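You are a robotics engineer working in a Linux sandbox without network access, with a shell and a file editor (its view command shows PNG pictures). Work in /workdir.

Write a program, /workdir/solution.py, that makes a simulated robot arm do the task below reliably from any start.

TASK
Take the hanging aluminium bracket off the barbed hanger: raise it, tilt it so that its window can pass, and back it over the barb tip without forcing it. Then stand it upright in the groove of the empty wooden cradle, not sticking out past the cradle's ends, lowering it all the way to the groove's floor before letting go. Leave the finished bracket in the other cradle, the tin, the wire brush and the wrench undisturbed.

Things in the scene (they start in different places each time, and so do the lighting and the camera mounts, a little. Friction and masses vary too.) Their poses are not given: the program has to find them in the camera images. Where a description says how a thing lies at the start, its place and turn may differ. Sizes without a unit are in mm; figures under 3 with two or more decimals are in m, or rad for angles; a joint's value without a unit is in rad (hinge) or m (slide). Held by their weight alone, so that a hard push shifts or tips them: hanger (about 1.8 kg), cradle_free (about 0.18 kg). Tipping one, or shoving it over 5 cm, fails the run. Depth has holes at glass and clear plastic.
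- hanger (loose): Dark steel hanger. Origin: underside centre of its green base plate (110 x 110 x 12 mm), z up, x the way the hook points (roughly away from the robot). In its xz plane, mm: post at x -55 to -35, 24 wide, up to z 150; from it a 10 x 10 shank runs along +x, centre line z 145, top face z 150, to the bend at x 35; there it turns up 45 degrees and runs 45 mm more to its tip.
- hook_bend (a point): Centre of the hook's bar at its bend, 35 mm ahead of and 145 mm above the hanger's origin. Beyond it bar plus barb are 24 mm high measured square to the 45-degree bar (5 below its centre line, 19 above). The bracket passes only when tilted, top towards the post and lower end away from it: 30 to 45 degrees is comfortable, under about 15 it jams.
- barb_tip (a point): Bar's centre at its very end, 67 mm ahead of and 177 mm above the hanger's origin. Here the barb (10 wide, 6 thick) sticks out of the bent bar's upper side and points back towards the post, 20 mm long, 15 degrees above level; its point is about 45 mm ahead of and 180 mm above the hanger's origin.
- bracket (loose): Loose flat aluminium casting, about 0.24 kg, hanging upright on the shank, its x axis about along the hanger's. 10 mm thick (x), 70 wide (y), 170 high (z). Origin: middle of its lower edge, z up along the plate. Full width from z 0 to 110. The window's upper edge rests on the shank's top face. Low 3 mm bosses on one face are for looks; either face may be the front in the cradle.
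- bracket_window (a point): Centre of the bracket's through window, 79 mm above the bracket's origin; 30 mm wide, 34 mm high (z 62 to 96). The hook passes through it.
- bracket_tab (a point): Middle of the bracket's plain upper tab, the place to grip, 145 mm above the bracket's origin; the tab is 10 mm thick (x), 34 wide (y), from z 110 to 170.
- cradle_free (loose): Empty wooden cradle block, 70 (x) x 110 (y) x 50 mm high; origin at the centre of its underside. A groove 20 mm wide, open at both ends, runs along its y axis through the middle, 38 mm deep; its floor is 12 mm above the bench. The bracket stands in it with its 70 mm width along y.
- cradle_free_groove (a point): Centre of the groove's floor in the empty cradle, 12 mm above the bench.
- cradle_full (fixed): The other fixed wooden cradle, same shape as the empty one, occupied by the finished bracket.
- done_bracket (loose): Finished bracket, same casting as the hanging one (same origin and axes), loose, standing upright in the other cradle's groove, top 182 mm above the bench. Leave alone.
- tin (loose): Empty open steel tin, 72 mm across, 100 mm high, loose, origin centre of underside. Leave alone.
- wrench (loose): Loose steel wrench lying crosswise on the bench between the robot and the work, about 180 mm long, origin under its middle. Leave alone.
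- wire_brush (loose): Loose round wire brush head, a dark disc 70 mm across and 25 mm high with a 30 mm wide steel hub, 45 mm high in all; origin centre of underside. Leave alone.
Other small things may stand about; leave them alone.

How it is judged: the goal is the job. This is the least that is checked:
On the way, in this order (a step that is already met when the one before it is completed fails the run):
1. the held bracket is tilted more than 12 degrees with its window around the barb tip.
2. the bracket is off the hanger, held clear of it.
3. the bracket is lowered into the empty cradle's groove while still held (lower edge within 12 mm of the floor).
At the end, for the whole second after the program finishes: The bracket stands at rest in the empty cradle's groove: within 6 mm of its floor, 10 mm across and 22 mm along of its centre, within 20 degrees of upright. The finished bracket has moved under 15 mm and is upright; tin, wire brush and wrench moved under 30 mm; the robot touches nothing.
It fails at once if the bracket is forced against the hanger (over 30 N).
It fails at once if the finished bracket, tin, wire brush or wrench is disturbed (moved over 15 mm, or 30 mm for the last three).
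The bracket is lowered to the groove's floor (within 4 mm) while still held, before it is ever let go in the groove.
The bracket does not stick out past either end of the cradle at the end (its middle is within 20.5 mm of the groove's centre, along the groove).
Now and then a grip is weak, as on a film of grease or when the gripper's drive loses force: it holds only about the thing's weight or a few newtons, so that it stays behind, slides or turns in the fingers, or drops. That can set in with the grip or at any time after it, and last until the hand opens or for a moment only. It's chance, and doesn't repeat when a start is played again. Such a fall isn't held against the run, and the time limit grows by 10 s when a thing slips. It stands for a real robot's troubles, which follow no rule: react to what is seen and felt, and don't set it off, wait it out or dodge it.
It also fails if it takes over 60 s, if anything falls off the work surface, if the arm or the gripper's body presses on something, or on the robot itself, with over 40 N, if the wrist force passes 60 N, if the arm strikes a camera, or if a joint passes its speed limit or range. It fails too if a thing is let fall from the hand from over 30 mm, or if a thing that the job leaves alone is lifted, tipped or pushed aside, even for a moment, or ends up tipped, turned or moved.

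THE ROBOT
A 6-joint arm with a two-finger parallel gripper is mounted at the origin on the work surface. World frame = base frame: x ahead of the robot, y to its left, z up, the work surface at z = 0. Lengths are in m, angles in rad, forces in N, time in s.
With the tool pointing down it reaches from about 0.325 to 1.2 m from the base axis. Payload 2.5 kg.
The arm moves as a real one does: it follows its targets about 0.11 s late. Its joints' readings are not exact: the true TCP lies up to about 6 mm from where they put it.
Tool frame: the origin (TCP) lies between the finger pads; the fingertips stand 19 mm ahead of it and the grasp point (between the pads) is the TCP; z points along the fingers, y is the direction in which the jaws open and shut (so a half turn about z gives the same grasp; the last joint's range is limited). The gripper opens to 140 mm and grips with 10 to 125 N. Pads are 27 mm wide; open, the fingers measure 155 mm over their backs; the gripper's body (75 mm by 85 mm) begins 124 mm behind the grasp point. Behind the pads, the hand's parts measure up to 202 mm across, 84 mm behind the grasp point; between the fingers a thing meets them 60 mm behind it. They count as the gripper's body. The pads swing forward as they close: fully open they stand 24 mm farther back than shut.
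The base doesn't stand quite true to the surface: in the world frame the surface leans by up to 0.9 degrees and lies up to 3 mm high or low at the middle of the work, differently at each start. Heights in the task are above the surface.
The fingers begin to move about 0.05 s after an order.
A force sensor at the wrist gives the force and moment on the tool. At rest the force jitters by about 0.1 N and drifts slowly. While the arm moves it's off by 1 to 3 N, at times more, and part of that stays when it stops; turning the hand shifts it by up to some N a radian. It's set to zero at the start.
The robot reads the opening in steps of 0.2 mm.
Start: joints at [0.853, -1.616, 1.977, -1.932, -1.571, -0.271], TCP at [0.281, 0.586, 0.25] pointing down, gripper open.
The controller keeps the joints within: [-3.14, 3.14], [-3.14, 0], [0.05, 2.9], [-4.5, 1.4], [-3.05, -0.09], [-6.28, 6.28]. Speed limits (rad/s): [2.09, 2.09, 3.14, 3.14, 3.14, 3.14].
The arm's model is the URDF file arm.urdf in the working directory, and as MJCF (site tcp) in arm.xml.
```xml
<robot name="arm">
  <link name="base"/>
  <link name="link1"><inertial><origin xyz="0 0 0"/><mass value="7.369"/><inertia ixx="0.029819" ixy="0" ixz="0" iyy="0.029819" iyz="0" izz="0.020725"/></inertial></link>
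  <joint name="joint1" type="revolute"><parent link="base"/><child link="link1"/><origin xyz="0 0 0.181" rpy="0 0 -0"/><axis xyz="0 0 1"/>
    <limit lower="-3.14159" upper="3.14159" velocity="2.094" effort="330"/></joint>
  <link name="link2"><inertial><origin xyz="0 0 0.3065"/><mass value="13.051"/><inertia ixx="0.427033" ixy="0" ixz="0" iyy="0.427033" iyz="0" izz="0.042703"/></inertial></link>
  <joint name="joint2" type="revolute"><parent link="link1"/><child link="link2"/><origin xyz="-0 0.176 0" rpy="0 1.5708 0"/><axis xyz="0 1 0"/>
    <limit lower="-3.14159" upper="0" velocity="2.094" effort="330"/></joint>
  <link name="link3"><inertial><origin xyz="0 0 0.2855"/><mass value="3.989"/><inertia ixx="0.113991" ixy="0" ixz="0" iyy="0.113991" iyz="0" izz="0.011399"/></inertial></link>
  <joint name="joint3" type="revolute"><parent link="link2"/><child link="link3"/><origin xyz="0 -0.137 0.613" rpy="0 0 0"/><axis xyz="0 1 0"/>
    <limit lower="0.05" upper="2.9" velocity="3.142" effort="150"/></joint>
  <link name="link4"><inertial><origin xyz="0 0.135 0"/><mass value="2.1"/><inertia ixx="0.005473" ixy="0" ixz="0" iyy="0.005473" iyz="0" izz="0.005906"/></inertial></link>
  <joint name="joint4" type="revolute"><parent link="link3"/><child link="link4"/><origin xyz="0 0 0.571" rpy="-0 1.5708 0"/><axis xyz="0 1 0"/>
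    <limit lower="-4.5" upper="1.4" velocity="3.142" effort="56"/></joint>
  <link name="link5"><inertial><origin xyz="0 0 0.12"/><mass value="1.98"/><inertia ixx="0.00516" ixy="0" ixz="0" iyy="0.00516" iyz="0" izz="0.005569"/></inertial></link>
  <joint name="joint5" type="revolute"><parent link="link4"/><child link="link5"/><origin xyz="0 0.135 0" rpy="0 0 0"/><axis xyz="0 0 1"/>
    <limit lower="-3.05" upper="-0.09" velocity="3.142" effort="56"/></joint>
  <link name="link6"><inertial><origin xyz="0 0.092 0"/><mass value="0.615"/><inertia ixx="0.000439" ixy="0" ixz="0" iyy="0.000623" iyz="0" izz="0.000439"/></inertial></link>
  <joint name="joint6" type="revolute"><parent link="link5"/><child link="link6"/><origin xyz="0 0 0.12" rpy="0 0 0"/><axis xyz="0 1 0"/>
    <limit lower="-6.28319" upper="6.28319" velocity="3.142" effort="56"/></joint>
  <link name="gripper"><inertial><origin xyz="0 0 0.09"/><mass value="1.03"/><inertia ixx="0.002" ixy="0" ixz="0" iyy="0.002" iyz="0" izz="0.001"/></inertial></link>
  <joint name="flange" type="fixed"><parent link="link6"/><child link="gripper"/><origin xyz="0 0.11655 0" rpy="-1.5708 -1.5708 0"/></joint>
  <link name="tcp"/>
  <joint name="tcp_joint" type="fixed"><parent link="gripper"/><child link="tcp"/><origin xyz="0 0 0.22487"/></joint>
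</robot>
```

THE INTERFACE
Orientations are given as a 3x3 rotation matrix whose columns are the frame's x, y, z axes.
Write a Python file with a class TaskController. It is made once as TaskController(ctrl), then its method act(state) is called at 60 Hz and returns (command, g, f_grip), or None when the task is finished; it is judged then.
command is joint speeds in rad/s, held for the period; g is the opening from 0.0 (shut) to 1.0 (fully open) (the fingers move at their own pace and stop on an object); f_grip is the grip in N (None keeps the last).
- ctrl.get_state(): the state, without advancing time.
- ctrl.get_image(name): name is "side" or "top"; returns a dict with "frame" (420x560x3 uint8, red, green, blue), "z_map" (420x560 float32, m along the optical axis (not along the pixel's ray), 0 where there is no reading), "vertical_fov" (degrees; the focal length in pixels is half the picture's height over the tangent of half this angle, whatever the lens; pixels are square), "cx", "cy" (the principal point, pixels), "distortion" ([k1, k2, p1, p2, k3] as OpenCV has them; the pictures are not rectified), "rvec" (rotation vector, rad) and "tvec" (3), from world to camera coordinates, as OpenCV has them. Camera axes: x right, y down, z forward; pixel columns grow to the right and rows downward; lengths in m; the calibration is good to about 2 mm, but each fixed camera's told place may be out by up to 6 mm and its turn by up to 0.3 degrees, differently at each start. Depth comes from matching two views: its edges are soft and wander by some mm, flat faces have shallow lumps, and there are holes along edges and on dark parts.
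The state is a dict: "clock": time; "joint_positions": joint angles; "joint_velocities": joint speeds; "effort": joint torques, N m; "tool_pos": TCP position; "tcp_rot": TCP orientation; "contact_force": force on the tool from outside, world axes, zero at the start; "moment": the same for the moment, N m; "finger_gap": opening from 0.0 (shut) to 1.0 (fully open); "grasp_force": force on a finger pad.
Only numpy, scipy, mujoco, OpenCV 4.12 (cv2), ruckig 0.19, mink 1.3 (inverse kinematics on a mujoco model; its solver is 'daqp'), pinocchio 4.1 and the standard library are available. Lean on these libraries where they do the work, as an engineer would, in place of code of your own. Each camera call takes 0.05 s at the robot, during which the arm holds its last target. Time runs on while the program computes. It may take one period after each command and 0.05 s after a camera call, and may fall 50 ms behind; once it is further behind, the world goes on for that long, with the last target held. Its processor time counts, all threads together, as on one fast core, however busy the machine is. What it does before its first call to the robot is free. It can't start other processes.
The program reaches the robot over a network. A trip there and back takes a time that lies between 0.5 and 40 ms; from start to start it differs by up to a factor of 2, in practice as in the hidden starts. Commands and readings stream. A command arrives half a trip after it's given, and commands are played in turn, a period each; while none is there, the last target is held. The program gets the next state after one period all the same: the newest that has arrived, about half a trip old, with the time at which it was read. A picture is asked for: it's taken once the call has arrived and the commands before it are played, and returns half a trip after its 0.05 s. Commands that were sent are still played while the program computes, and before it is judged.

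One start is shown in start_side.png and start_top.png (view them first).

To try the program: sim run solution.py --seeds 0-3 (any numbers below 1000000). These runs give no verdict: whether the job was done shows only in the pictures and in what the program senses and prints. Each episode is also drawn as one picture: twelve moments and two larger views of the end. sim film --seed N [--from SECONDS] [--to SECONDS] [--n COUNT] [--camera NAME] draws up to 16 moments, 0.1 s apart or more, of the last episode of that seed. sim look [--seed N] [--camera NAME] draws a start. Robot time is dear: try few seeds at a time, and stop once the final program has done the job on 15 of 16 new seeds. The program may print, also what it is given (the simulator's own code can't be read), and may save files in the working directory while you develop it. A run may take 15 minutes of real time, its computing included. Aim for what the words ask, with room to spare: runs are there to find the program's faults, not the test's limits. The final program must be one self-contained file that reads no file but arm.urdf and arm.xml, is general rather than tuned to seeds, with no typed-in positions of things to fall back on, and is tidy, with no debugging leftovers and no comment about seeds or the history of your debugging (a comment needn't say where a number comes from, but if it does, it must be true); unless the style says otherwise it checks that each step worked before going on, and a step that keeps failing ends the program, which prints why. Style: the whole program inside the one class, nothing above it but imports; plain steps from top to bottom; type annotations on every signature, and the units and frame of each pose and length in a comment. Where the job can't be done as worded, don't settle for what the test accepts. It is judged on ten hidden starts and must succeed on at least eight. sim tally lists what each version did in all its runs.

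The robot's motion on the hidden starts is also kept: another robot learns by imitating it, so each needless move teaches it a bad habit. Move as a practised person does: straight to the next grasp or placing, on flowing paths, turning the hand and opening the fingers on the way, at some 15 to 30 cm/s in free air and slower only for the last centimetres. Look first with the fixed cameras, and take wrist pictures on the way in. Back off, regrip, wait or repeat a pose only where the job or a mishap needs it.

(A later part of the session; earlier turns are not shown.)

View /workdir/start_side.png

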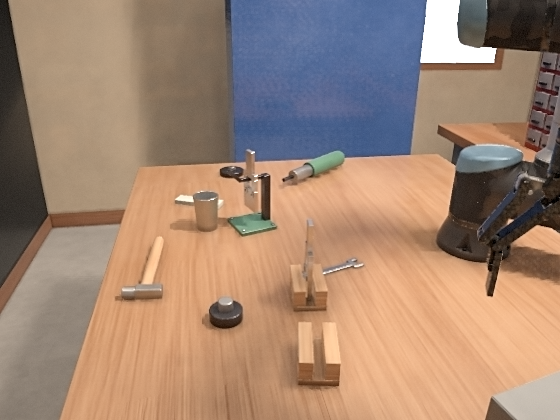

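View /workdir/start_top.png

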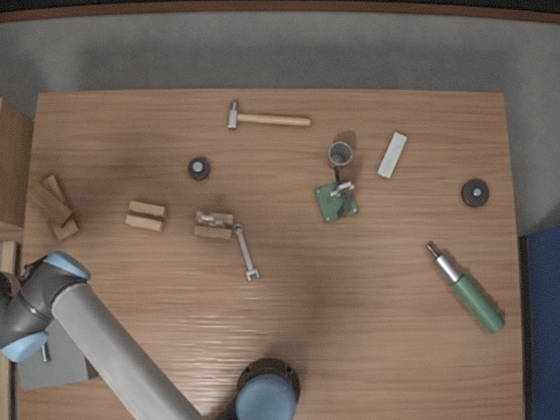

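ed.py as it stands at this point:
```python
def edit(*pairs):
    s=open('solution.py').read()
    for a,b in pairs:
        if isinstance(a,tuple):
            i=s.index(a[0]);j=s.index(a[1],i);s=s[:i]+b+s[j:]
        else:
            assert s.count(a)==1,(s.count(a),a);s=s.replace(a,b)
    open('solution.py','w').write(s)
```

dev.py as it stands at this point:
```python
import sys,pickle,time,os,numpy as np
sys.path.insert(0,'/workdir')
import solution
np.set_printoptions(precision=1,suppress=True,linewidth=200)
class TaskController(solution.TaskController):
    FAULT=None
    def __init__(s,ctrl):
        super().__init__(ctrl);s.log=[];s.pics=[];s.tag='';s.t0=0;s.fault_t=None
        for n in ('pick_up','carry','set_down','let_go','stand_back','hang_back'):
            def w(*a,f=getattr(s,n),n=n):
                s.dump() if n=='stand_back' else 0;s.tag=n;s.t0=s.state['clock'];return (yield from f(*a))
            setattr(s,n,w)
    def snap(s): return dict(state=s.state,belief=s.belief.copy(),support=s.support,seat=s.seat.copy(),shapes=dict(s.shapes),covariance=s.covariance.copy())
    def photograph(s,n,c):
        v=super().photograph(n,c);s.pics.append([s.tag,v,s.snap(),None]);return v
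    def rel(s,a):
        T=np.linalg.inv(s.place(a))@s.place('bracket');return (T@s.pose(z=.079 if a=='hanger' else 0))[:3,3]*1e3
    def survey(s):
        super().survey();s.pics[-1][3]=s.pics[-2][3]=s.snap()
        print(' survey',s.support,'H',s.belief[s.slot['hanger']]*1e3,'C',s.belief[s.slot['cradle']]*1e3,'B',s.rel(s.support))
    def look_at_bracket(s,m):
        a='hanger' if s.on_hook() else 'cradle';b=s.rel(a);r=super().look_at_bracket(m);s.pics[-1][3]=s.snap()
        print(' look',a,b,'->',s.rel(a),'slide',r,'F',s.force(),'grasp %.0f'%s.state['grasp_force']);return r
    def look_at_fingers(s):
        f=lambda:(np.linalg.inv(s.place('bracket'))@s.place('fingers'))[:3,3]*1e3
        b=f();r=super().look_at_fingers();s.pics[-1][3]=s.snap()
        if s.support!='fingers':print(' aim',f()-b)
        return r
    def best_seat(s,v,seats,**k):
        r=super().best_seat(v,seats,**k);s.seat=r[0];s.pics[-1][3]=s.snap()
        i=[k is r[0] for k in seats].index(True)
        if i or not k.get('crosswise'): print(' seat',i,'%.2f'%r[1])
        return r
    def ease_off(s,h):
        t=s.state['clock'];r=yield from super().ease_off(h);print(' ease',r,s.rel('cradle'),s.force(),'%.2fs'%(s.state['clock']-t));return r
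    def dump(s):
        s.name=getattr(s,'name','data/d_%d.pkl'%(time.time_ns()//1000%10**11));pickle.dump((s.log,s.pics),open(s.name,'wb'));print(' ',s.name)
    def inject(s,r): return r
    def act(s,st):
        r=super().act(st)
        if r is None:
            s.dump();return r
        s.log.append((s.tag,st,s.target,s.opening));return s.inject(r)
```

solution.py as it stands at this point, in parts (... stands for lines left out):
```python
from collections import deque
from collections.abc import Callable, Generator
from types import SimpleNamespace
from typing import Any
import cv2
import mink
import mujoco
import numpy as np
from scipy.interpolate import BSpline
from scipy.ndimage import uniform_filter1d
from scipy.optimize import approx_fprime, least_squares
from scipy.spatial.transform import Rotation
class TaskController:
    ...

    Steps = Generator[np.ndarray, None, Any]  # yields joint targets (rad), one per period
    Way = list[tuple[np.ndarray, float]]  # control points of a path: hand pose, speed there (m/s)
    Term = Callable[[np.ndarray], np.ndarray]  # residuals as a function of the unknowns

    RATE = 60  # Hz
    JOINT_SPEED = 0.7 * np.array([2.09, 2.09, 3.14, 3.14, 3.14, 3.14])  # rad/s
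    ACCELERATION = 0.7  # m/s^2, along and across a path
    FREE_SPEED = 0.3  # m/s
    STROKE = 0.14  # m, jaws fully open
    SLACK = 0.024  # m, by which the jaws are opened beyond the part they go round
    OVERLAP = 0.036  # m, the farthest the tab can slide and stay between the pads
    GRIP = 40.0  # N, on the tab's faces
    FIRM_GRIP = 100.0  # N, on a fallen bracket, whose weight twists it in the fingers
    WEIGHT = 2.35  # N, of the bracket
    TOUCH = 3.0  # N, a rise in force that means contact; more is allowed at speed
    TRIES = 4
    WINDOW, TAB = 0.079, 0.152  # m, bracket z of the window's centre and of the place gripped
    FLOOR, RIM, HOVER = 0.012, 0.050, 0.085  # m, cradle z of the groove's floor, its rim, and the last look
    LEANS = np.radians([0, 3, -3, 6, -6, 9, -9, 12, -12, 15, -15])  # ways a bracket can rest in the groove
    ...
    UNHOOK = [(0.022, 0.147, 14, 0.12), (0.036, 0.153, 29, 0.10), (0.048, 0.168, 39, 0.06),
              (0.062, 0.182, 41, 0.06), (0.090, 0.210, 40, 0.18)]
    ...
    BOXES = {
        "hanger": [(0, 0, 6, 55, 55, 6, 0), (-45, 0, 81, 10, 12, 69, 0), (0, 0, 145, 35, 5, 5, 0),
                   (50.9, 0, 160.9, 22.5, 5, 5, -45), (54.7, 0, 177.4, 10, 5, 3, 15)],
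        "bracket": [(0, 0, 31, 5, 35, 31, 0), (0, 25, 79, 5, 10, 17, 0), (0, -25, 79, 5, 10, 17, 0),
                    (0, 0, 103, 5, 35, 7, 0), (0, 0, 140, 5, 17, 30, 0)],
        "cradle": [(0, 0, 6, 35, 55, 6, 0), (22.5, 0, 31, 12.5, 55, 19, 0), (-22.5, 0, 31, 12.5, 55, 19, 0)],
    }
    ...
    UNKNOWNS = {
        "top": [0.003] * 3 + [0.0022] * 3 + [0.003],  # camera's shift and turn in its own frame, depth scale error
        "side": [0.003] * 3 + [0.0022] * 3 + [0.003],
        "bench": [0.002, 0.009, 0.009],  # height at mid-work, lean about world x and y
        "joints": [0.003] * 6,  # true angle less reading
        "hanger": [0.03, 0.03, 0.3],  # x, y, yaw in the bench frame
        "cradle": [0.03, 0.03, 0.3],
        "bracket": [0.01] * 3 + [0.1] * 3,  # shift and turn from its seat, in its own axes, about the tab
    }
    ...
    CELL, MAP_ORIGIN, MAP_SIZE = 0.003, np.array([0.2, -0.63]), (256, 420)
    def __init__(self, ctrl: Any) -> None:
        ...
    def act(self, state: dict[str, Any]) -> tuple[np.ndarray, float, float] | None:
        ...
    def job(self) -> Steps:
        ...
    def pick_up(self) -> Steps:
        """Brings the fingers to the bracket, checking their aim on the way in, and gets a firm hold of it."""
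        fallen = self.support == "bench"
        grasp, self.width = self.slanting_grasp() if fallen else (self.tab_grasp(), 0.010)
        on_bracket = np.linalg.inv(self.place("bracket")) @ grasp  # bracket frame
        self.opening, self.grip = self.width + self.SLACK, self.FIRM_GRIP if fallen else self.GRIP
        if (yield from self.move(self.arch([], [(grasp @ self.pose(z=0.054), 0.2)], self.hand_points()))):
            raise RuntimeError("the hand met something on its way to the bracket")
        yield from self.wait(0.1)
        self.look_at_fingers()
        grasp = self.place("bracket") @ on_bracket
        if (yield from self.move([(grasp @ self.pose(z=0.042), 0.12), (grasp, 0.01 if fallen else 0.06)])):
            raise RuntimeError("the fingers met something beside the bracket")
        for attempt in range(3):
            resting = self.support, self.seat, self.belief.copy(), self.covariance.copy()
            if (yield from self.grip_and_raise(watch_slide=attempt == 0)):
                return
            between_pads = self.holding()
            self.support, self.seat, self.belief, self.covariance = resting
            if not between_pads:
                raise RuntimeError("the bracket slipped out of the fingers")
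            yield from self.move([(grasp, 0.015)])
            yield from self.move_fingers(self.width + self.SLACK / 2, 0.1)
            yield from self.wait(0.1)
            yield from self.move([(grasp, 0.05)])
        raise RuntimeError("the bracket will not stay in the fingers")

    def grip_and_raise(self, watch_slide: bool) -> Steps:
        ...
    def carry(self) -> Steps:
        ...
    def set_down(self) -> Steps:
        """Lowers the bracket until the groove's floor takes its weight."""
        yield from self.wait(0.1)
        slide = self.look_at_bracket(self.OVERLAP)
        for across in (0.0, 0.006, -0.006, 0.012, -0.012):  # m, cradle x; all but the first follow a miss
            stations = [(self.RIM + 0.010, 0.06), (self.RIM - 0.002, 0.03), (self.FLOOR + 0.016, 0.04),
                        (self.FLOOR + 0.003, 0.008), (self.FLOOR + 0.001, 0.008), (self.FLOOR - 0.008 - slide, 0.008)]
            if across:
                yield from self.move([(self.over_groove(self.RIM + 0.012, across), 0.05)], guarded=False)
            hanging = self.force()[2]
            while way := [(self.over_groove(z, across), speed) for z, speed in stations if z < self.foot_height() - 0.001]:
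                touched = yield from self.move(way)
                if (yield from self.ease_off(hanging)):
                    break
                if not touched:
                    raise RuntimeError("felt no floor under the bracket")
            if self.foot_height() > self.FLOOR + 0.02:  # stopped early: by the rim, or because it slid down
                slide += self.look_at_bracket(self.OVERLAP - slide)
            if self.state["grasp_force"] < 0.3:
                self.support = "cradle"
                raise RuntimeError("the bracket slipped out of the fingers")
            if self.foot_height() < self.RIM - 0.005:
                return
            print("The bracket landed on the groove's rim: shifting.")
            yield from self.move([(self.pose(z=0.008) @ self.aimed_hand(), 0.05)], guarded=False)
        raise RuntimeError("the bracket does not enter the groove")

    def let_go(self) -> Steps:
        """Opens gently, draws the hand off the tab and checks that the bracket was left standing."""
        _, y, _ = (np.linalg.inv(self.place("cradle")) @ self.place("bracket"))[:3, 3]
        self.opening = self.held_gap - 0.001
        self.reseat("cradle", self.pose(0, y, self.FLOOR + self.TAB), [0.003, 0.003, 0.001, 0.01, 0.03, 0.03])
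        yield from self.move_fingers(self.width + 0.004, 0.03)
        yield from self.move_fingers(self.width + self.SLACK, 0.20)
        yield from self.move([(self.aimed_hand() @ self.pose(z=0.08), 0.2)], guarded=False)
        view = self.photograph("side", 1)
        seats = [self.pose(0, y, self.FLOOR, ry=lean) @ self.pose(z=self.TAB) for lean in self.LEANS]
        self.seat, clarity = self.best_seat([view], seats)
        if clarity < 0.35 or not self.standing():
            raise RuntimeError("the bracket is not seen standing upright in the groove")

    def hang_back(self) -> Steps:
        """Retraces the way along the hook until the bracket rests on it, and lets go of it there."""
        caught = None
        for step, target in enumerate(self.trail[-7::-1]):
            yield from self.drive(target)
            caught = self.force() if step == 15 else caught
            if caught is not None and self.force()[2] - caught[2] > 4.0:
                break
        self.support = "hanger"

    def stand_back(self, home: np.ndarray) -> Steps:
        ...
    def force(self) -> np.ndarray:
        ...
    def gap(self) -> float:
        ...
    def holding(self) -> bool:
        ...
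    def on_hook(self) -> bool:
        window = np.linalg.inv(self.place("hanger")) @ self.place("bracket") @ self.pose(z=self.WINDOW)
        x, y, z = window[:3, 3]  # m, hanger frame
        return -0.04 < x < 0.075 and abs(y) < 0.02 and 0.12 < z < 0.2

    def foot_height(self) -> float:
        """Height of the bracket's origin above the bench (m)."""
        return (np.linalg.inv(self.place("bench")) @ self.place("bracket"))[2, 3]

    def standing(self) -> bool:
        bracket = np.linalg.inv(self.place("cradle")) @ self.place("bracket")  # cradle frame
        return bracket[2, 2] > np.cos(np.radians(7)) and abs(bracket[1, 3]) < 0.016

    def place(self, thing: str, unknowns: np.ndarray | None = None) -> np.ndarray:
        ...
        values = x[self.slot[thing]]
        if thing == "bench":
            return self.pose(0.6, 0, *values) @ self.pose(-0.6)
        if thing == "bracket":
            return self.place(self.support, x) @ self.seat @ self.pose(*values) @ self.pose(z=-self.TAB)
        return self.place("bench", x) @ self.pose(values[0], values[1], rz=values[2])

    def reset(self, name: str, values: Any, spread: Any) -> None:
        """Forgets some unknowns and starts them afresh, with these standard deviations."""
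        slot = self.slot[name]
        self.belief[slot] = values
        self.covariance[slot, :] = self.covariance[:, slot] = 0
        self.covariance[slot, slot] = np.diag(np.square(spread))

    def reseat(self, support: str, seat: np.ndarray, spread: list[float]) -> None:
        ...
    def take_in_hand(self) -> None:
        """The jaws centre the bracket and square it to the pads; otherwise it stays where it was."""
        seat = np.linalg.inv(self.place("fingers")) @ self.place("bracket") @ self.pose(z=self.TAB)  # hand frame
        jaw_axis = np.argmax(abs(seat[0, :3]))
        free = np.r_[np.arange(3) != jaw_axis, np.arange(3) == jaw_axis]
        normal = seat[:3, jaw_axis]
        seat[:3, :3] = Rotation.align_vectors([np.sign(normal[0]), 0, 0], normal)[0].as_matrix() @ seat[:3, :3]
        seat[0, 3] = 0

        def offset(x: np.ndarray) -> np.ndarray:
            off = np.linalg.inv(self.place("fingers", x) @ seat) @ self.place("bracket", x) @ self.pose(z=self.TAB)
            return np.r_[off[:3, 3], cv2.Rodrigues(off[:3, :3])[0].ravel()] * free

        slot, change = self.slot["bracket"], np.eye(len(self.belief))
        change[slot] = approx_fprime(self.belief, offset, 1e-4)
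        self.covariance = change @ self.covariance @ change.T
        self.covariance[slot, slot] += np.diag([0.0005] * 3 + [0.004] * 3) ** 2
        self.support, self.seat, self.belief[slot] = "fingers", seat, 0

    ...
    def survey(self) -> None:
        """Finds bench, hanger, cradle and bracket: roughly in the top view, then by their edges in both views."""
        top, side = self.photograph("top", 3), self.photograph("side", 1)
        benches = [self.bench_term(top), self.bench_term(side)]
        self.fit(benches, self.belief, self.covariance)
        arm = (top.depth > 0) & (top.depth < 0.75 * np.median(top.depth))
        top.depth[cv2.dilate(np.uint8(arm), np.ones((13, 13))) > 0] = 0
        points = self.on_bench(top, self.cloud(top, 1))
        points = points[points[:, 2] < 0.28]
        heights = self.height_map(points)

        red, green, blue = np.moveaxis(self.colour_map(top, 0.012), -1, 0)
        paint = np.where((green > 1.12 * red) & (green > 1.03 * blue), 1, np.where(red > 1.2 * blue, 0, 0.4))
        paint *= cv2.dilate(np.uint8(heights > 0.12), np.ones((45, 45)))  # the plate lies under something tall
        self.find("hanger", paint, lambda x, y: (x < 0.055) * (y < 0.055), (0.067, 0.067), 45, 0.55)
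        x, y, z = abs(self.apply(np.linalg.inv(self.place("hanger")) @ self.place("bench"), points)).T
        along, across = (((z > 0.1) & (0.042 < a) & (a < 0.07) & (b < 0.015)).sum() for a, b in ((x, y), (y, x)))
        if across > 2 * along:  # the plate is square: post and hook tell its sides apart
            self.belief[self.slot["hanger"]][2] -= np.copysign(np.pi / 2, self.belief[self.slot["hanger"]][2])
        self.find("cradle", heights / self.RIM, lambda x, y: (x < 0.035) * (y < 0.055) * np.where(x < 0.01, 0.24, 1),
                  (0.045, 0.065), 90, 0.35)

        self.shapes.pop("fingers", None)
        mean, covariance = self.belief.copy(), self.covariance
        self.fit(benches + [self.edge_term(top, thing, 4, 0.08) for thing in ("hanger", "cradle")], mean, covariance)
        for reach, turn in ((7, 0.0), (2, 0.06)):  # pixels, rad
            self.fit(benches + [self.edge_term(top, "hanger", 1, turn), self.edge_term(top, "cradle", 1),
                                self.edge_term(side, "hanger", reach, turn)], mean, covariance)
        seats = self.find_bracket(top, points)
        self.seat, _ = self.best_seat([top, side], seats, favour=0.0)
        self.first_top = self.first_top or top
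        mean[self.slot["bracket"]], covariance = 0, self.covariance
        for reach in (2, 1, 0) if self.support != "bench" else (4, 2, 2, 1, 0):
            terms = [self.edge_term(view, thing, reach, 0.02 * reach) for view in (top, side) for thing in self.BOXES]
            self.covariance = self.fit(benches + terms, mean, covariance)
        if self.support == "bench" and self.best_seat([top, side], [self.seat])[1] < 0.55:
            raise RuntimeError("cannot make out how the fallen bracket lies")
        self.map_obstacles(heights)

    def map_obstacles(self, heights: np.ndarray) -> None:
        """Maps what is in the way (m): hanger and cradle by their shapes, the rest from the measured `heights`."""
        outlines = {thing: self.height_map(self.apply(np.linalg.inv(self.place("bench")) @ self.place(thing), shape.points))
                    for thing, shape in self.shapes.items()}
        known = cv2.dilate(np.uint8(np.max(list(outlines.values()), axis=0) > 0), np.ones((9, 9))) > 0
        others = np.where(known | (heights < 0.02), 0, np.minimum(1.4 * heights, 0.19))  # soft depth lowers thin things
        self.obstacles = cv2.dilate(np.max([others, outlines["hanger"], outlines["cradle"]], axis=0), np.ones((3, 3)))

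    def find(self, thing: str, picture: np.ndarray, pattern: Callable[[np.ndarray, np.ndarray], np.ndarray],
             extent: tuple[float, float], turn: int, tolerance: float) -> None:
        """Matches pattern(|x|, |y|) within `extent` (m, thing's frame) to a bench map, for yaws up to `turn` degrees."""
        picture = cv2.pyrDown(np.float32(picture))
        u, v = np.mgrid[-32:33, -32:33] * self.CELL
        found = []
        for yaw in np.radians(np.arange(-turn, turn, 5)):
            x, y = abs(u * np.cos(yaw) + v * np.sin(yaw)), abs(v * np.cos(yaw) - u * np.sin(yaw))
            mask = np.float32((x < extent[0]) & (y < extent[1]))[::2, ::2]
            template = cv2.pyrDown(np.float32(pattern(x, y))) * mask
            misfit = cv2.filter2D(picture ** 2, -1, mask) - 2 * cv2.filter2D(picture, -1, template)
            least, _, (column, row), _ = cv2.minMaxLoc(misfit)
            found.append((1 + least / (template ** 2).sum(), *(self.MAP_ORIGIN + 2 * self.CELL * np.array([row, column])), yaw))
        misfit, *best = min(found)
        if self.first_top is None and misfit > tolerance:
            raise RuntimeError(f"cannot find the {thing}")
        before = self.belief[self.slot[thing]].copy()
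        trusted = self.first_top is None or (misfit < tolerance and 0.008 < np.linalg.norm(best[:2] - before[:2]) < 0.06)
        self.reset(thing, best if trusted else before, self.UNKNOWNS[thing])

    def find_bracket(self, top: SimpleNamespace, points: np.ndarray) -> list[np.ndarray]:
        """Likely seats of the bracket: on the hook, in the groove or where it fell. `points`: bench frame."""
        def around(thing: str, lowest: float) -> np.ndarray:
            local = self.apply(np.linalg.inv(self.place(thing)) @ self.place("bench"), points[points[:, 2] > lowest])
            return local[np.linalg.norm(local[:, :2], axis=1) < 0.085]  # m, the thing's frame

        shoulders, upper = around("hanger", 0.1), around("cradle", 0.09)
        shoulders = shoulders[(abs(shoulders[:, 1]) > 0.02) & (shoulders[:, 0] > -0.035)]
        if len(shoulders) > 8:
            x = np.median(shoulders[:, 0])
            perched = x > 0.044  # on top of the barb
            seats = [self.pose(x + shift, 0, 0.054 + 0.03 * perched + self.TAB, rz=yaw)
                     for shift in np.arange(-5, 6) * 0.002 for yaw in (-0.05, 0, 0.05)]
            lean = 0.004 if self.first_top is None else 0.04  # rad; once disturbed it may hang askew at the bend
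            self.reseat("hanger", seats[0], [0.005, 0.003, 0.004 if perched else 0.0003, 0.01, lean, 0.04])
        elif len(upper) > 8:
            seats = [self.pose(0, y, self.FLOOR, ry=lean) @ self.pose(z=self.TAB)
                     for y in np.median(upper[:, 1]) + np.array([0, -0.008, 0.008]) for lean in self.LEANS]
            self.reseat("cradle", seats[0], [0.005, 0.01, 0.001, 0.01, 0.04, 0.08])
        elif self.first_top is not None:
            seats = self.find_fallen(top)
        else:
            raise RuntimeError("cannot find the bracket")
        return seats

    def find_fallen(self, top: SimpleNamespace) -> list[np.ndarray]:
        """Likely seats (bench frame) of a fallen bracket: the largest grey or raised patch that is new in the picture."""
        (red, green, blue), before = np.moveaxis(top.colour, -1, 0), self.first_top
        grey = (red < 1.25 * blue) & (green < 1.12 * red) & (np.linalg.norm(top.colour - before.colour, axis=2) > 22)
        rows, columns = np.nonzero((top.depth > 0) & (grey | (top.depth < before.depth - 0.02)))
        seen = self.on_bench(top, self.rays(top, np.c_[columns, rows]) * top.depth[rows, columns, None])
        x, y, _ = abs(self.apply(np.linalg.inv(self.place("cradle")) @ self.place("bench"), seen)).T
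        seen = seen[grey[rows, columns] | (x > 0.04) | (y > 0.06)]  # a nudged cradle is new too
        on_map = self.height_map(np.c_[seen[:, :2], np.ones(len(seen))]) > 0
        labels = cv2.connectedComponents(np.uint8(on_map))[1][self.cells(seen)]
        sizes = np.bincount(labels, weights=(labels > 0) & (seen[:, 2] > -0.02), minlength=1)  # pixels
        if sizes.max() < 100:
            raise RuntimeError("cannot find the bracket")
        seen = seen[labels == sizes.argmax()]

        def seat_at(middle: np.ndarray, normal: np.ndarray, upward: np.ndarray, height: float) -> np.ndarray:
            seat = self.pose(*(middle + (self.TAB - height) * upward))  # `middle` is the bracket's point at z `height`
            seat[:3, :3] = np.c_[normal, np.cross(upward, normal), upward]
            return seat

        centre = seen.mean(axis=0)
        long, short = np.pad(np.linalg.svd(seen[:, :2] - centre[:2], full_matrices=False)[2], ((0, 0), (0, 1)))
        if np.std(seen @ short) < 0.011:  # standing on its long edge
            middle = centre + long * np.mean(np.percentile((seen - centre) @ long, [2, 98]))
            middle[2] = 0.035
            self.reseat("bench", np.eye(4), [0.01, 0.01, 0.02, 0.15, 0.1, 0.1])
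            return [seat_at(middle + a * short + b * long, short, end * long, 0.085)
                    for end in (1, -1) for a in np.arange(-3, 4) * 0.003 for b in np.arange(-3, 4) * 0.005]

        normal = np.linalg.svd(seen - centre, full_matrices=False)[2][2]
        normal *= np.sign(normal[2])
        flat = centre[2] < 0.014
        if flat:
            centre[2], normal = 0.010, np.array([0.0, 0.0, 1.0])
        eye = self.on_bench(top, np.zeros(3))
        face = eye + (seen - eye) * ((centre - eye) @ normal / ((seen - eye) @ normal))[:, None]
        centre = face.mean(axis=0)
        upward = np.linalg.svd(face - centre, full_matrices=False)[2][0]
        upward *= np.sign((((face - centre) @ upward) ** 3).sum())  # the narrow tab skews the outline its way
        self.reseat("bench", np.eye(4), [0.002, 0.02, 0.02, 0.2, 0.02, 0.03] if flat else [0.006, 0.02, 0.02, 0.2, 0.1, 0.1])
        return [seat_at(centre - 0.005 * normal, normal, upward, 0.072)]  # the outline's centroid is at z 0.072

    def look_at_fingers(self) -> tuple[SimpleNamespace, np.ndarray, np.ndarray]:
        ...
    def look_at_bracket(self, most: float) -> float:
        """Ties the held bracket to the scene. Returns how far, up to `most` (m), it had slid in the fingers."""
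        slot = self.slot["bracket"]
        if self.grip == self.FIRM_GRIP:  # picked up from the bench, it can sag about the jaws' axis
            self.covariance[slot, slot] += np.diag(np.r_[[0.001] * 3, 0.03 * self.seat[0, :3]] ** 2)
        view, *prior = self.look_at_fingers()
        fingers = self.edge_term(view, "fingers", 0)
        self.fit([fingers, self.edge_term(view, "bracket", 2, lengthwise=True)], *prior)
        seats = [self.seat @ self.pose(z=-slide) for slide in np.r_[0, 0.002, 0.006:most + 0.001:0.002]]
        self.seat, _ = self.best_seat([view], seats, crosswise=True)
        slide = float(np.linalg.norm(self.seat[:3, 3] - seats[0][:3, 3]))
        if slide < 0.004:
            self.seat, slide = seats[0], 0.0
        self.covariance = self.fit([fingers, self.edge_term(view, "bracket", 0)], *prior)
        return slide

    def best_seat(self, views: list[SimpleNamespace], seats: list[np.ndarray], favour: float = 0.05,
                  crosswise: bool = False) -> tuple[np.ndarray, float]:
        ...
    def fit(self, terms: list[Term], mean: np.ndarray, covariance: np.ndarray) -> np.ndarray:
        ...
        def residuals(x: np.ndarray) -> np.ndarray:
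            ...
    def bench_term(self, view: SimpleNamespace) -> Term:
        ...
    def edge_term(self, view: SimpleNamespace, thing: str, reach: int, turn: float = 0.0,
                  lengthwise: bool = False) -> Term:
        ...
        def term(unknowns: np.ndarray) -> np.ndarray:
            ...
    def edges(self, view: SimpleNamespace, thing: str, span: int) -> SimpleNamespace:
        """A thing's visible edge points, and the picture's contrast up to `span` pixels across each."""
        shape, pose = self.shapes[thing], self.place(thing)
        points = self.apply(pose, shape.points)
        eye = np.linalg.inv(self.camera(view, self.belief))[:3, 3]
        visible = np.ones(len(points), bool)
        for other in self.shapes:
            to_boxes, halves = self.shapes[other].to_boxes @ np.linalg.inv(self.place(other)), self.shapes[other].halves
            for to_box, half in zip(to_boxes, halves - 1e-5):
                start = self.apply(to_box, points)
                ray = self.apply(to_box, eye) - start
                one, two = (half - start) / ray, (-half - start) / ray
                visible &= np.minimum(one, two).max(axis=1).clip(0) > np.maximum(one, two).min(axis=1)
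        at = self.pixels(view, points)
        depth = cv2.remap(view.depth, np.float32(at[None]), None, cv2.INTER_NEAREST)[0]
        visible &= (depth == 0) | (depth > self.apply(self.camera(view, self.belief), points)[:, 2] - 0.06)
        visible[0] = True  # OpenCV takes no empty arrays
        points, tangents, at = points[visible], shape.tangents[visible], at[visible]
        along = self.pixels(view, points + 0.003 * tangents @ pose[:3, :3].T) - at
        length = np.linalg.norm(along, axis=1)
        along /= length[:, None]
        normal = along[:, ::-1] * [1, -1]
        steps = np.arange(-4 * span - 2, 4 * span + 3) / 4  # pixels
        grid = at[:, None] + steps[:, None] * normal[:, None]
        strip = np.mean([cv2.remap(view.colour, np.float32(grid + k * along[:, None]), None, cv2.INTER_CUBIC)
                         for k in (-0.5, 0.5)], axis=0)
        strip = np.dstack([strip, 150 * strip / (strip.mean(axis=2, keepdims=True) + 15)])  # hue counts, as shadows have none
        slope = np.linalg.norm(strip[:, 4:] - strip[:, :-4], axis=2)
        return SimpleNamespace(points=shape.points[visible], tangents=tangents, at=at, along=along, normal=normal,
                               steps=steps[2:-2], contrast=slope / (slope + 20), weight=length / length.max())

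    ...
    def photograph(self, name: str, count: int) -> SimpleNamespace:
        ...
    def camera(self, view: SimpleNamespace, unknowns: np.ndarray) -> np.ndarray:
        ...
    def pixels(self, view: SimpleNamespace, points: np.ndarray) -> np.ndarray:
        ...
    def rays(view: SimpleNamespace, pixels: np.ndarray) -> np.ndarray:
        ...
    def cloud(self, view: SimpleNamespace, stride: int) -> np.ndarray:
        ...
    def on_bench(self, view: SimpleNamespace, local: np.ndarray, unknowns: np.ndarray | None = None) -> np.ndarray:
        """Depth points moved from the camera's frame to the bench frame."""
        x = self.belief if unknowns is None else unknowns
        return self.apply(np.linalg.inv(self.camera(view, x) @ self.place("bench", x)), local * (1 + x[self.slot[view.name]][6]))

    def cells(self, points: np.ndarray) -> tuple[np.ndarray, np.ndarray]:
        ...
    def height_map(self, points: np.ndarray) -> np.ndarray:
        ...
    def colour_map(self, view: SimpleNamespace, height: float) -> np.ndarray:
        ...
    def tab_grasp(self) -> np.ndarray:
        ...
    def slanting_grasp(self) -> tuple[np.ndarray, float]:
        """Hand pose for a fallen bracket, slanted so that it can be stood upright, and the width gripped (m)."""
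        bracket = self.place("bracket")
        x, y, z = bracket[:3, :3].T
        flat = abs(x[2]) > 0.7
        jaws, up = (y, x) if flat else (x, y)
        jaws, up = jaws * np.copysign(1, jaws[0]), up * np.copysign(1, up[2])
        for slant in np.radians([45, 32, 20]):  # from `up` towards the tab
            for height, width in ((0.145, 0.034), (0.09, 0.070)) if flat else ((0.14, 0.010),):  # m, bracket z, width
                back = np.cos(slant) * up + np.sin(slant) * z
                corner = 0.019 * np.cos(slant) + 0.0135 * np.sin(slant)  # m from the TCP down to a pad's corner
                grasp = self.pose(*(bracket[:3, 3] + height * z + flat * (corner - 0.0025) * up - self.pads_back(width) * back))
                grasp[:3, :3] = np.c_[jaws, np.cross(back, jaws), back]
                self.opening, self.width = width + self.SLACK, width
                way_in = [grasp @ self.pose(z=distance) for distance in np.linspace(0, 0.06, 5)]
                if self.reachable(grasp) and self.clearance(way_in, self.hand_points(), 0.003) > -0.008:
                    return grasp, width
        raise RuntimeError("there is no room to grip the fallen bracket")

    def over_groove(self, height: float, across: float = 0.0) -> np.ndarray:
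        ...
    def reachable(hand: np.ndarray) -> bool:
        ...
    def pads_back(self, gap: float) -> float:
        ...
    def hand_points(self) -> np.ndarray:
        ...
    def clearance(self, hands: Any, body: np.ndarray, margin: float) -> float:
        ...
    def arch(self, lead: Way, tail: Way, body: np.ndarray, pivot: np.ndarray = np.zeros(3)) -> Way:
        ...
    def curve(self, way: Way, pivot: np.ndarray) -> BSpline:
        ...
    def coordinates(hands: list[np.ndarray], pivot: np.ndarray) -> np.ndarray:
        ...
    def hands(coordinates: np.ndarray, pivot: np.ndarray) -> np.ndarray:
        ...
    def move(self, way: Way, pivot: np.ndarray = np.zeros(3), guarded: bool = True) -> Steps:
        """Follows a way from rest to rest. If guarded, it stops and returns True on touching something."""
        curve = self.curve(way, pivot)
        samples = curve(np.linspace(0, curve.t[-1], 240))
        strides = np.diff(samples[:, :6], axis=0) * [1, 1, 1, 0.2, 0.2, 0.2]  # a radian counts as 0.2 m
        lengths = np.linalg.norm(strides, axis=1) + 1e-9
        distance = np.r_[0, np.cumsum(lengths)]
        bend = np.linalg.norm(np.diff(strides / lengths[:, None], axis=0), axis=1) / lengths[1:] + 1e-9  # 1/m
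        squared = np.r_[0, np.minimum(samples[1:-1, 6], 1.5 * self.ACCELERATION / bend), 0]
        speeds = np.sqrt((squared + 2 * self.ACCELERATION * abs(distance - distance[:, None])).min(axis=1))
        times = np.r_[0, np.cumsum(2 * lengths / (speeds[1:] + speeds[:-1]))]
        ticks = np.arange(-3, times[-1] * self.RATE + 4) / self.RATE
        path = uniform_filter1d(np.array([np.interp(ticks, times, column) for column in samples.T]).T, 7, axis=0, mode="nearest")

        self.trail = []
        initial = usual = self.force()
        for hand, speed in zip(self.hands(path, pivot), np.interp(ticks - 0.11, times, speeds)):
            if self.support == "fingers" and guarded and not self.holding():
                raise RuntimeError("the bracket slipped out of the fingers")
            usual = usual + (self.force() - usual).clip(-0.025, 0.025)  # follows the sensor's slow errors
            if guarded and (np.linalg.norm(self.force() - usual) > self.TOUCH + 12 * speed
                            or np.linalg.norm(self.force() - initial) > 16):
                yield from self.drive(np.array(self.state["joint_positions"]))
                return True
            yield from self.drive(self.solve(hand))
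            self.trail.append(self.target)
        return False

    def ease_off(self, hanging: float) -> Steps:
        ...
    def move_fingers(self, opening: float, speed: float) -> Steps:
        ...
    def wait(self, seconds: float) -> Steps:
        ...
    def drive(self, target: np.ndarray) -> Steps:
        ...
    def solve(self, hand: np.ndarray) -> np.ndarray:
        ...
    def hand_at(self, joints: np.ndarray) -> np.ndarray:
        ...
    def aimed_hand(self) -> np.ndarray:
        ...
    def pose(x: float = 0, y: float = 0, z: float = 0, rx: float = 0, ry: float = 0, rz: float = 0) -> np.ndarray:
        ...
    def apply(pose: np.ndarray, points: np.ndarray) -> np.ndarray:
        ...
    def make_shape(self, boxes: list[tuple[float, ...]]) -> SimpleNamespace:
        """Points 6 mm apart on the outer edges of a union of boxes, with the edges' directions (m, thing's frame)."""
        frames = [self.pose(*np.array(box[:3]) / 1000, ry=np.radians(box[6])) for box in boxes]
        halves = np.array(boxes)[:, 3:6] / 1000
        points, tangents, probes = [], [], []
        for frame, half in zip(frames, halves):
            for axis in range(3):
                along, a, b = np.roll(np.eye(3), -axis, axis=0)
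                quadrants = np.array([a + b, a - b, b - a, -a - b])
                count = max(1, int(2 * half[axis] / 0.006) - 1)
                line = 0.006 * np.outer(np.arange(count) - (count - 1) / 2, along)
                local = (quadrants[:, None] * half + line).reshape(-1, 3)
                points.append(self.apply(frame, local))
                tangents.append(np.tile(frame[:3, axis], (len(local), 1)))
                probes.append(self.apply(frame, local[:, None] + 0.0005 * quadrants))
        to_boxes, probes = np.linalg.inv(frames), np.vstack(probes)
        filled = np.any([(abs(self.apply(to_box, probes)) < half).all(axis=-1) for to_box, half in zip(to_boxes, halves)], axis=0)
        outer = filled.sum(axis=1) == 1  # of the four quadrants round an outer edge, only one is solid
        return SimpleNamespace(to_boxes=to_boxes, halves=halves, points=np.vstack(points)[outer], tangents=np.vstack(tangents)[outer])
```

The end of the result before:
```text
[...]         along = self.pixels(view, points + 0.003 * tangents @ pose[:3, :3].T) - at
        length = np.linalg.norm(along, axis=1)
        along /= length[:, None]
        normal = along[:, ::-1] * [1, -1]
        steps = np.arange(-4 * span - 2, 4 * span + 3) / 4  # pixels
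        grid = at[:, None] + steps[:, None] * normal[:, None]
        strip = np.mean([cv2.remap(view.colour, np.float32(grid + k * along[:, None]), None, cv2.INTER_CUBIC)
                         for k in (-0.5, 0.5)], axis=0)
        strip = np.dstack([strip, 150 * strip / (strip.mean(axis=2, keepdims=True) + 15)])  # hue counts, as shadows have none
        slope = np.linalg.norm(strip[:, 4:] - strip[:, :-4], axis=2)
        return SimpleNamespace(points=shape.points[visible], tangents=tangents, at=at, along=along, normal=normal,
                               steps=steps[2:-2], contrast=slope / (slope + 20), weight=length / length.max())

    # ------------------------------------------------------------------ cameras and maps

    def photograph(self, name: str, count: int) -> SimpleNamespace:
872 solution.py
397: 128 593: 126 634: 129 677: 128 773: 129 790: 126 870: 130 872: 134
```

```bash
cd /workdir; cat > v10.py <<'E'
import sys,pickle,cv2,numpy as np,solution,glob
np.set_printoptions(precision=0,suppress=True,linewidth=220)
t=solution.TaskController(None);A=[];B=[]
for f in sorted(glob.glob('data/d_*'))[16:]:
    log,pics=pickle.load(open(f,'rb'))
    for tag,v,pre,post in pics[2:]:
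        if post is None or tag not in('set_down','let_go'):continue
        v.depth=np.float32(v.depth);t.__dict__.update(post);s=t.seat
        if tag=='set_down': A.append([t.best_seat([v],[s@t.pose(rx=np.radians(a))])[1] for a in(-20,-15,-10,-6,0,6,10,15,20)])
        else: B.append([t.best_seat([v],[s@t.pose(y=y/1e3)],crosswise=True)[1] for y in(-28,-21,-14,-7,0,7,14,21,28)])
for X in(A,B):
    X=np.array(X)*100;X=X-X[:,4:5];print(len(X),'mean',X.mean(0),'max',X.max(0))
E
export OMP_NUM_THREADS=1 OPENBLAS_NUM_THREADS=1; python v10.py
```

```text
22 mean [-13. -10.  -8.  -5.   0.  -5.  -8. -11. -12.] max [1. 2. 1. 0. 0. 2. 2. 1. 1.]
19 mean [-21. -17. -12.  -4.   0.  -3.  -9. -12. -15.] max [-6. -3.  2.  3.  0.  5.  2.  2. -0.]
```

```bash
cd /workdir; python - <<'E'
from ed import edit
edit((("    def best_seat(","    def fit("),'''    def choose_seat(self, views: list[SimpleNamespace], seats: list[np.ndarray], favour: float = 0.05,
                    crosswise: bool = False) -> float:
        """Adopts the seat whose edges show best and returns how well (0 to 1); the first has a lead of `favour`.
        With `crosswise`, only the edges across the bracket's z count."""
        scores = np.zeros(len(seats))
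        for index, seat in enumerate(seats):
            self.seat = seat
            for view in views:
                edges = self.edges(view, "bracket", 1)
                weight = edges.weight * (1 - crosswise * abs(edges.tangents[:, 2]))
                scores[index] += edges.contrast[:, 1:-1].max(axis=1) @ weight / max(weight.sum(), 1) / len(views)
        best = np.argmax(scores + favour * (np.arange(len(seats)) == 0))
        self.seat = seats[best]
        return scores[best]

'''),
("""        seats = [self.seat @ self.pose(z=-slide) for slide in np.r_[0, 0.002, 0.006:most + 0.001:0.002]]
        self.seat, _ = self.best_seat([view], seats, crosswise=True)
""","""        if not self.on_hook():  # it may also have turned about the jaws' axis
            turns = np.outer(np.radians([0, 8, -8, 14, -14, 20, -20]), self.seat[0, :3])
            self.choose_seat([view], [self.seat @ self.pose(0, 0, 0, *turn) for turn in turns])
        seats = [self.seat @ self.pose(z=-slide) for slide in np.r_[0, 0.002, 0.006:most + 0.001:0.002]]
        self.choose_seat([view], seats, crosswise=True)
"""),
(("        seats = [self.pose(0, y, self.FLOOR, ry=lean) @ self.pose(z=self.TAB) for lean in self.LEANS]","            raise RuntimeError(\"the bracket is not seen"),
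'''        clarity = self.choose_seat([view], [self.in_groove(y, lean) for lean in self.LEANS])
        shifts = (0, 0.024, -0.024, 0.032, -0.032)  # m along the groove: in place, or sticking out
        self.choose_seat([view], [self.pose(y=shift) @ self.seat for shift in shifts], crosswise=True)
        if clarity < 0.35 or not self.standing():
'''),
("""        _, y, _ = (np.linalg.inv(self.place("cradle")) @ self.place("bracket"))[:3, 3]
""","""        y = self.relative("bracket", "cradle")[1, 3]  # m along the groove
"""),
("self.pose(0, y, self.FLOOR + self.TAB), [0.003","self.in_groove(y, 0), [0.003"),
("""            seats = [self.pose(0, y, self.FLOOR, ry=lean) @ self.pose(z=self.TAB)
                     for y in np.median(upper[:, 1]) + np.array([0, -0.008, 0.008]) for lean in self.LEANS]""",
"""            y = np.median(upper[:, 1])
            seats = [self.in_groove(y + shift, lean) for shift in (0, -0.008, 0.008) for lean in self.LEANS]"""),
("    def reset(self",'''    def relative(self, thing: str, frame: str) -> np.ndarray:
        """Believed pose of a thing in another's frame."""
        return np.linalg.inv(self.place(frame)) @ self.place(thing)

    def in_groove(self, y: float, lean: float) -> np.ndarray:
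        """Seat (cradle frame) of a bracket on the groove's floor, `y` (m) along it and leaning by `lean` (rad)."""
        return self.pose(0, y, self.FLOOR, ry=lean) @ self.pose(z=self.TAB)

    def reset(self'''),
("""        window = np.linalg.inv(self.place("hanger")) @ self.place("bracket") @ self.pose(z=self.WINDOW)
        x, y, z = window[:3, 3]  # m, hanger frame
""","""        x, y, z = (self.relative("bracket", "hanger") @ self.pose(z=self.WINDOW))[:3, 3]  # m, the window's centre
"""),
("""(np.linalg.inv(self.place("bench")) @ self.place("bracket"))[2, 3]""","""self.relative("bracket", "bench")[2, 3]"""),
("""np.linalg.inv(self.place("cradle")) @ self.place("bracket")  # cradle frame""","""self.relative("bracket", "cradle")"""),
("""np.linalg.inv(self.place("fingers")) @ self.place("bracket") @ self.pose(z=self.TAB)  # hand""","""self.relative("bracket", "fingers") @ self.pose(z=self.TAB)  # hand"""),
("""self.apply(np.linalg.inv(self.place("bench")) @ self.place(thing), shape.points)""","""self.apply(self.relative(thing, "bench"), shape.points)"""),
("""self.apply(np.linalg.inv(self.place(thing)) @ self.place("bench"), points[""","""self.apply(self.relative("bench", thing), points["""),
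("""self.apply(np.linalg.inv(self.place("cradle")) @ self.place("bench"), seen)""","""self.apply(self.relative("bench", "cradle"), seen)"""),
(("        red, green, blue = np.moveaxis(self.colour_map","        self.find(\"cradle\""),"        self.find_hanger(top, points, heights)\n"),
("    def find_bracket(",'''    def find_hanger(self, top: SimpleNamespace, points: np.ndarray, heights: np.ndarray) -> None:
        """The hanger is a green square under something tall. `points`: bench frame; `heights`: their map (m)."""
        red, green, blue = np.moveaxis(self.colour_map(top, 0.012), -1, 0)
        paint = np.where((green > 1.12 * red) & (green > 1.03 * blue), 1, np.where(red > 1.2 * blue, 0, 0.4))
        paint *= cv2.dilate(np.uint8(heights > 0.12), np.ones((45, 45)))
        self.find("hanger", paint, lambda x, y: (x < 0.055) * (y < 0.055), (0.067, 0.067), 45, 0.55)
        x, y, z = abs(self.apply(self.relative("bench", "hanger"), points)).T
        along, across = (((z > 0.1) & (0.042 < a) & (a < 0.07) & (b < 0.015)).sum() for a, b in ((x, y), (y, x)))
        if across > 2 * along:  # the plate is square: post and hook tell its sides apart
            self.belief[self.slot["hanger"]][2] -= np.copysign(np.pi / 2, self.belief[self.slot["hanger"]][2])

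    def find_bracket('''),
("""        seats = self.find_bracket(top, points)
        self.seat, _ = self.best_seat([top, side], seats, favour=0.0)
""","""        self.choose_seat([top, side], self.find_bracket(top, points), favour=0.0)
"""),
("self.best_seat([top, side], [self.seat])[1] < 0.55","self.choose_seat([top, side], [self.seat]) < 0.55"),
("""        seen = self.on_bench(top, self.rays(top, np.c_[columns, rows])""","""        if len(rows) < 100:
            raise RuntimeError("cannot find the bracket")
        seen = self.on_bench(top, self.rays(top, np.c_[columns, rows])"""),
(("        \"\"\"Retraces the way","        self.support = \"hanger\"\n\n"),'''        """Retraces the way along the hook until the bracket rests on it, ready to be let go."""
        way_back = self.trail[-7::-1]  # the arm had not yet reached the last few targets
        for target in way_back[:15]:
            yield from self.drive(target)
        freed = self.force()[2]
        for target in way_back[15:]:
            if self.force()[2] - freed > self.TOUCH:
                break
            yield from self.drive(target)
'''),
("  # m/s^2, along and across a path","  # m/s^2, along a path; half as much again is allowed in bends"),
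("""        self.opening, self.grip = self.width + self.SLACK, self.FIRM_GRIP if fallen else self.GRIP
""","""        self.opening = self.width + self.SLACK
        self.grip = self.FIRM_GRIP if fallen else self.GRIP
"""),
("""            found.append((1 + least / (template ** 2).sum(), *(self.MAP_ORIGIN + 2 * self.CELL * np.array([row, column])), yaw))""",
"""            centre = self.MAP_ORIGIN + 2 * self.CELL * np.array([row, column])  # m, bench frame
            found.append((1 + least / (template ** 2).sum(), *centre, yaw))"""),
("""        before = self.belief[self.slot[thing]].copy()
""","""        before = self.belief[self.slot[thing]].copy()  # kept at a later look, unless the thing was clearly shoved
"""),
("        strip = np.dstack([strip, 150 * strip / (strip.mean(axis=2, keepdims=True) + 15)])  # hue counts, as shadows have none\n",
"        hue = 150 * strip / (strip.mean(axis=2, keepdims=True) + 15)  # changes at a thing's edge, hardly at a shadow's\n        strip = np.dstack([strip, hue])\n"),
("""        for across in (0.0, 0.006, -0.006, 0.012, -0.012):  # m, cradle x; all but the first follow a miss
            stations""","""        for across in (0.0, 0.006, -0.006, 0.012, -0.012):  # m, cradle x; all but the first follow a miss
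            # Heights of the lower edge (m, cradle z) and speeds (m/s): slow at the rim and at the floor.
            stations"""),
("""        return self.apply(np.linalg.inv(self.camera(view, x) @ self.place("bench", x)), local * (1 + x[self.slot[view.name]][6]))""",
"""        depth_scale = 1 + x[self.slot[view.name]][6]
        return self.apply(np.linalg.inv(self.camera(view, x) @ self.place("bench", x)), local * depth_scale)"""),
("""        path = uniform_filter1d(np.array([np.interp(ticks, times, column) for column in samples.T]).T, 7, axis=0, mode="nearest")""",
"""        path = uniform_filter1d([np.interp(ticks, times, column) for column in samples.T], 7, mode="nearest").T"""),
("""        filled = np.any([(abs(self.apply(to_box, probes)) < half).all(axis=-1) for to_box, half in zip(to_boxes, halves)], axis=0)
""","""        filled = np.any([(abs(self.apply(to_box, probes)) < half).all(axis=-1)
                         for to_box, half in zip(to_boxes, halves)], axis=0)
"""),
("""halves=halves, points=np.vstack(points)[outer], tangents""","""halves=halves, points=np.vstack(points)[outer],
                               tangents"""),
("""                grasp = self.pose(*(bracket[:3, 3] + height * z + flat * (corner - 0.0025) * up - self.pads_back(width) * back))
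""","""                pads = bracket[:3, 3] + height * z + flat * (corner - 0.0025) * up
                grasp = self.pose(*(pads - self.pads_back(width) * back))
"""),
)
s=open('dev.py').read()
a=s.index("    def best_seat");b=s.index("    def ease_off")
s=s[:a]+"""    def choose_seat(s,v,seats,**k):
        r=super().choose_seat(v,seats,**k);s.pics[-1][3]=s.snap();i=[q is s.seat for q in seats].index(True)
        if i and 'favour' not in k: print(' choice',i,'of',len(seats),'%.2f'%r)
        return r
"""+s[b:]
open('dev.py','w').write(s)
E
cat > f_edge.py <<'E'
import sys; sys.path.insert(0,'/workdir')
import dev,numpy as np
class TaskController(dev.TaskController):
    done=False
    def set_down(s):
        if s.done: return (yield from super().set_down())
        s.done=True;P=s.pose;G=np.linalg.inv(s.place('bracket'))@s.place('fingers')
        best=None
        for x in(.45,.55,.75):
            for y in(-.3,-.15,0,.15):
                pts=np.array([[x+a,y+b,0] for a in np.linspace(-.07,.07,9) for b in np.linspace(-.05,.45,30)]);h=s.obstacles[s.cells(pts)].sum()
                if best is None or h<best[0]:best=(h,x,y)
        print(best);_,x,y=best
        B=lambda z:s.place('bench')@P(x,y,z,rx=-1.2)@G
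        up=P(z=.17)@s.aimed_hand()
        yield from s.move([(up,.2),(B(.26),.25),(B(.1),.2),(B(.05),.05)],guarded=False)
        yield from s.move([(B(.02),.01)])
        s.opening=.013
        yield from s.wait(.8)
        s.support='bench'
        raise RuntimeError('laid on edge')
E
cat > f_turn.py <<'E'
import sys; sys.path.insert(0,'/workdir')
import dev,numpy as np
class TaskController(dev.TaskController):
    # the belief is made wrong by 13 degrees in the hand after the hook, as a turn in the fingers would make it
    done=False
    def set_down(s):
        if not s.done:
            s.done=True;s.seat=s.seat@s.pose(rx=np.radians(13))
            yield from s.move([(s.over_groove(s.HOVER),.1)],guarded=False)
        return (yield from super().set_down())
E
(sim run f_edge.py --seeds 37,38; sim run f_turn.py --seeds 39,40) | grep -v "drawn"
```

```text
seed 37: ran (35.09 s, 1.62 s of it while the program computed)
  peaks (forces smoothed over 0.04 s; joint_speed as a share of its limit): {'wrist_N': 7.57, 'joint_speed': 0.4}
  printed:
     survey hanger H [521.9 318.1  -5.9] C [653.3  45.8  56.3] B [  6.2  -0.  133. ]
     aim [-1.9 -0.9  2.1]
     look hanger [  6.1  -0.2 142.5] -> [  6.8  -0.4 142.5] slide 0.0 F [ 0.2 -0.1 -2.5] grasp 40
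    (np.float32(0.20472254), 0.45, -0.3)
    15.2 s: laid on edge
      data/d_15805272056.pkl
     survey bench H [523.6 317.6  -6.8] C [655.3  45.4  56.3] B [ 458.  -286.6   37.4]
     aim [ 2.9 -0.7 -0.1]
     look cradle [-215.7 -320.3   57.1] -> [-213.9 -320.8   55.6] slide 0.0 F [ 0.3 -0.5 -2.3] grasp 97
     look cradle [-0.4  0.1 85. ] -> [ 0.3  1.4 84.2] slide 0.0 F [-0.2 -0.1 -3. ] grasp 97
     ease True [-0.1  0.1 14.4] [-0.   0.1  0.1] 0.32s
    33.7 s: the bracket stands in the cradle.
      data/d_15805272056.pkl
seed 38: ran (25.88 s, 2.71 s of it while the program computed)
  peaks (forces smoothed over 0.04 s; joint_speed as a share of its limit): {'wrist_N': 3.54, 'joint_speed': 0.42}
  printed:
     survey hanger H [606.6 242.9 -16.3] C [ 459.5 -316.9    0.3] B [  8.5   0.7 133. ]
     aim [-2.1  0.2 -0.1]
     look hanger [  8.6   0.6 142.5] -> [  9.1   0.4 142.6] slide 0.0 F [ 0.   0.3 -1.9] grasp 39
    (np.float32(0.0), 0.45, -0.15)
    17.1 s: laid on edge
      data/d_15806730345.pkl
    21.5 s: cannot make out how the fallen bracket lies
    22.5 s: cannot make out how the fallen bracket lies
    23.6 s: cannot make out how the fallen bracket lies
    Giving up after 4 tries.
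      data/d_15806730345.pkl
2 run
seed 39: ran (28.66 s, 1.27 s of it while the program computed)
  peaks (forces smoothed over 0.04 s; joint_speed as a share of its limit): {'wrist_N': 5.32, 'joint_speed': 0.34}
  printed:
     survey hanger H [ 575.6   61.  -102.1] C [ 636.9  312.1 -330.6] B [  9.3  -0.3 133. ]
     aim [ 0.7 -0.8  0.8]
     look hanger [  9.3  -0.2 142.5] -> [  9.4  -0.4 142.6] slide 0.0 F [-0.   0.1 -2.5] grasp 39
    8.7 s: the bracket caught on the hook
      data/d_15840560690.pkl
     survey hanger H [ 576.6   60.8 -100.3] C [ 636.7  312.1 -331.9] B [  8.6   0.4 133. ]
     aim [-0.1 -0.2 -0.2]
     look hanger [  8.6   0.5 142.5] -> [  8.9   0.4 142.6] slide 0.0 F [ 0.   0.3 -2.5] grasp 39
     choice 4 of 7 0.57
     look cradle [-0.3  0.3 84.6] -> [ -4.  -37.2  89.7] slide 0.0 F [ 0.1  0.3 -2.9] grasp 39
     ease True [-0.1  0.1 12.8] [-0.   0.6  0.2] 0.35s
    27.3 s: the bracket stands in the cradle.
      data/d_15840560690.pkl
seed 40: ran (30.65 s, 1.5 s of it while the program computed)
  peaks (forces smoothed over 0.04 s; joint_speed as a share of its limit): {'wrist_N': 7.6, 'joint_speed': 0.61}
  printed:
     survey hanger H [386.7 352.5 120.5] C [ 524.7  105.8 -147.1] B [ -4.9  -0.3 133. ]
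     aim [-6.5  2.1  1.5]
     look hanger [ -5.1  -0.4 142.5] -> [ -4.6  -0.4 142.5] slide 0.0 F [ 0.1 -0.5 -2.7] grasp 39
     look cradle [-0.3  0.5 84.7] -> [ 0.9  0.7 85.4] slide 0.0 F [ 0.2  0.1 -3.1] grasp 40
     ease True [-0.2  0.  16.3] [-0.4 -0.  -0. ] 0.57s
     choice 1 of 11 0.56
     choice 1 of 5 0.52
    12.8 s: the bracket is not seen standing upright in the groove
      data/d_15846464733.pkl
     survey bench H [391.4 352.5 114. ] C [ 529.7  105.6 -145.9] B [509.5 -33.   40.9]
     aim [0.3 0.1 0. ]
     look cradle [  -0.1 -140.2   60.5] -> [   1.4 -140.4   60.3] slide 0.0 F [-0.2 -0.7 -2.8] grasp 97
     look cradle [-0.5  0.  84.8] -> [-1.3 -0.8 85.9] slide 0.0 F [-0.4 -0.1 -3.5] grasp 98
     ease True [-0.2 -0.  15.8] [ 0.3 -0.1 -0.4] 0.40s
    29.3 s: the bracket stands in the cradle.
      data/d_15846464733.pkl
2 run
```

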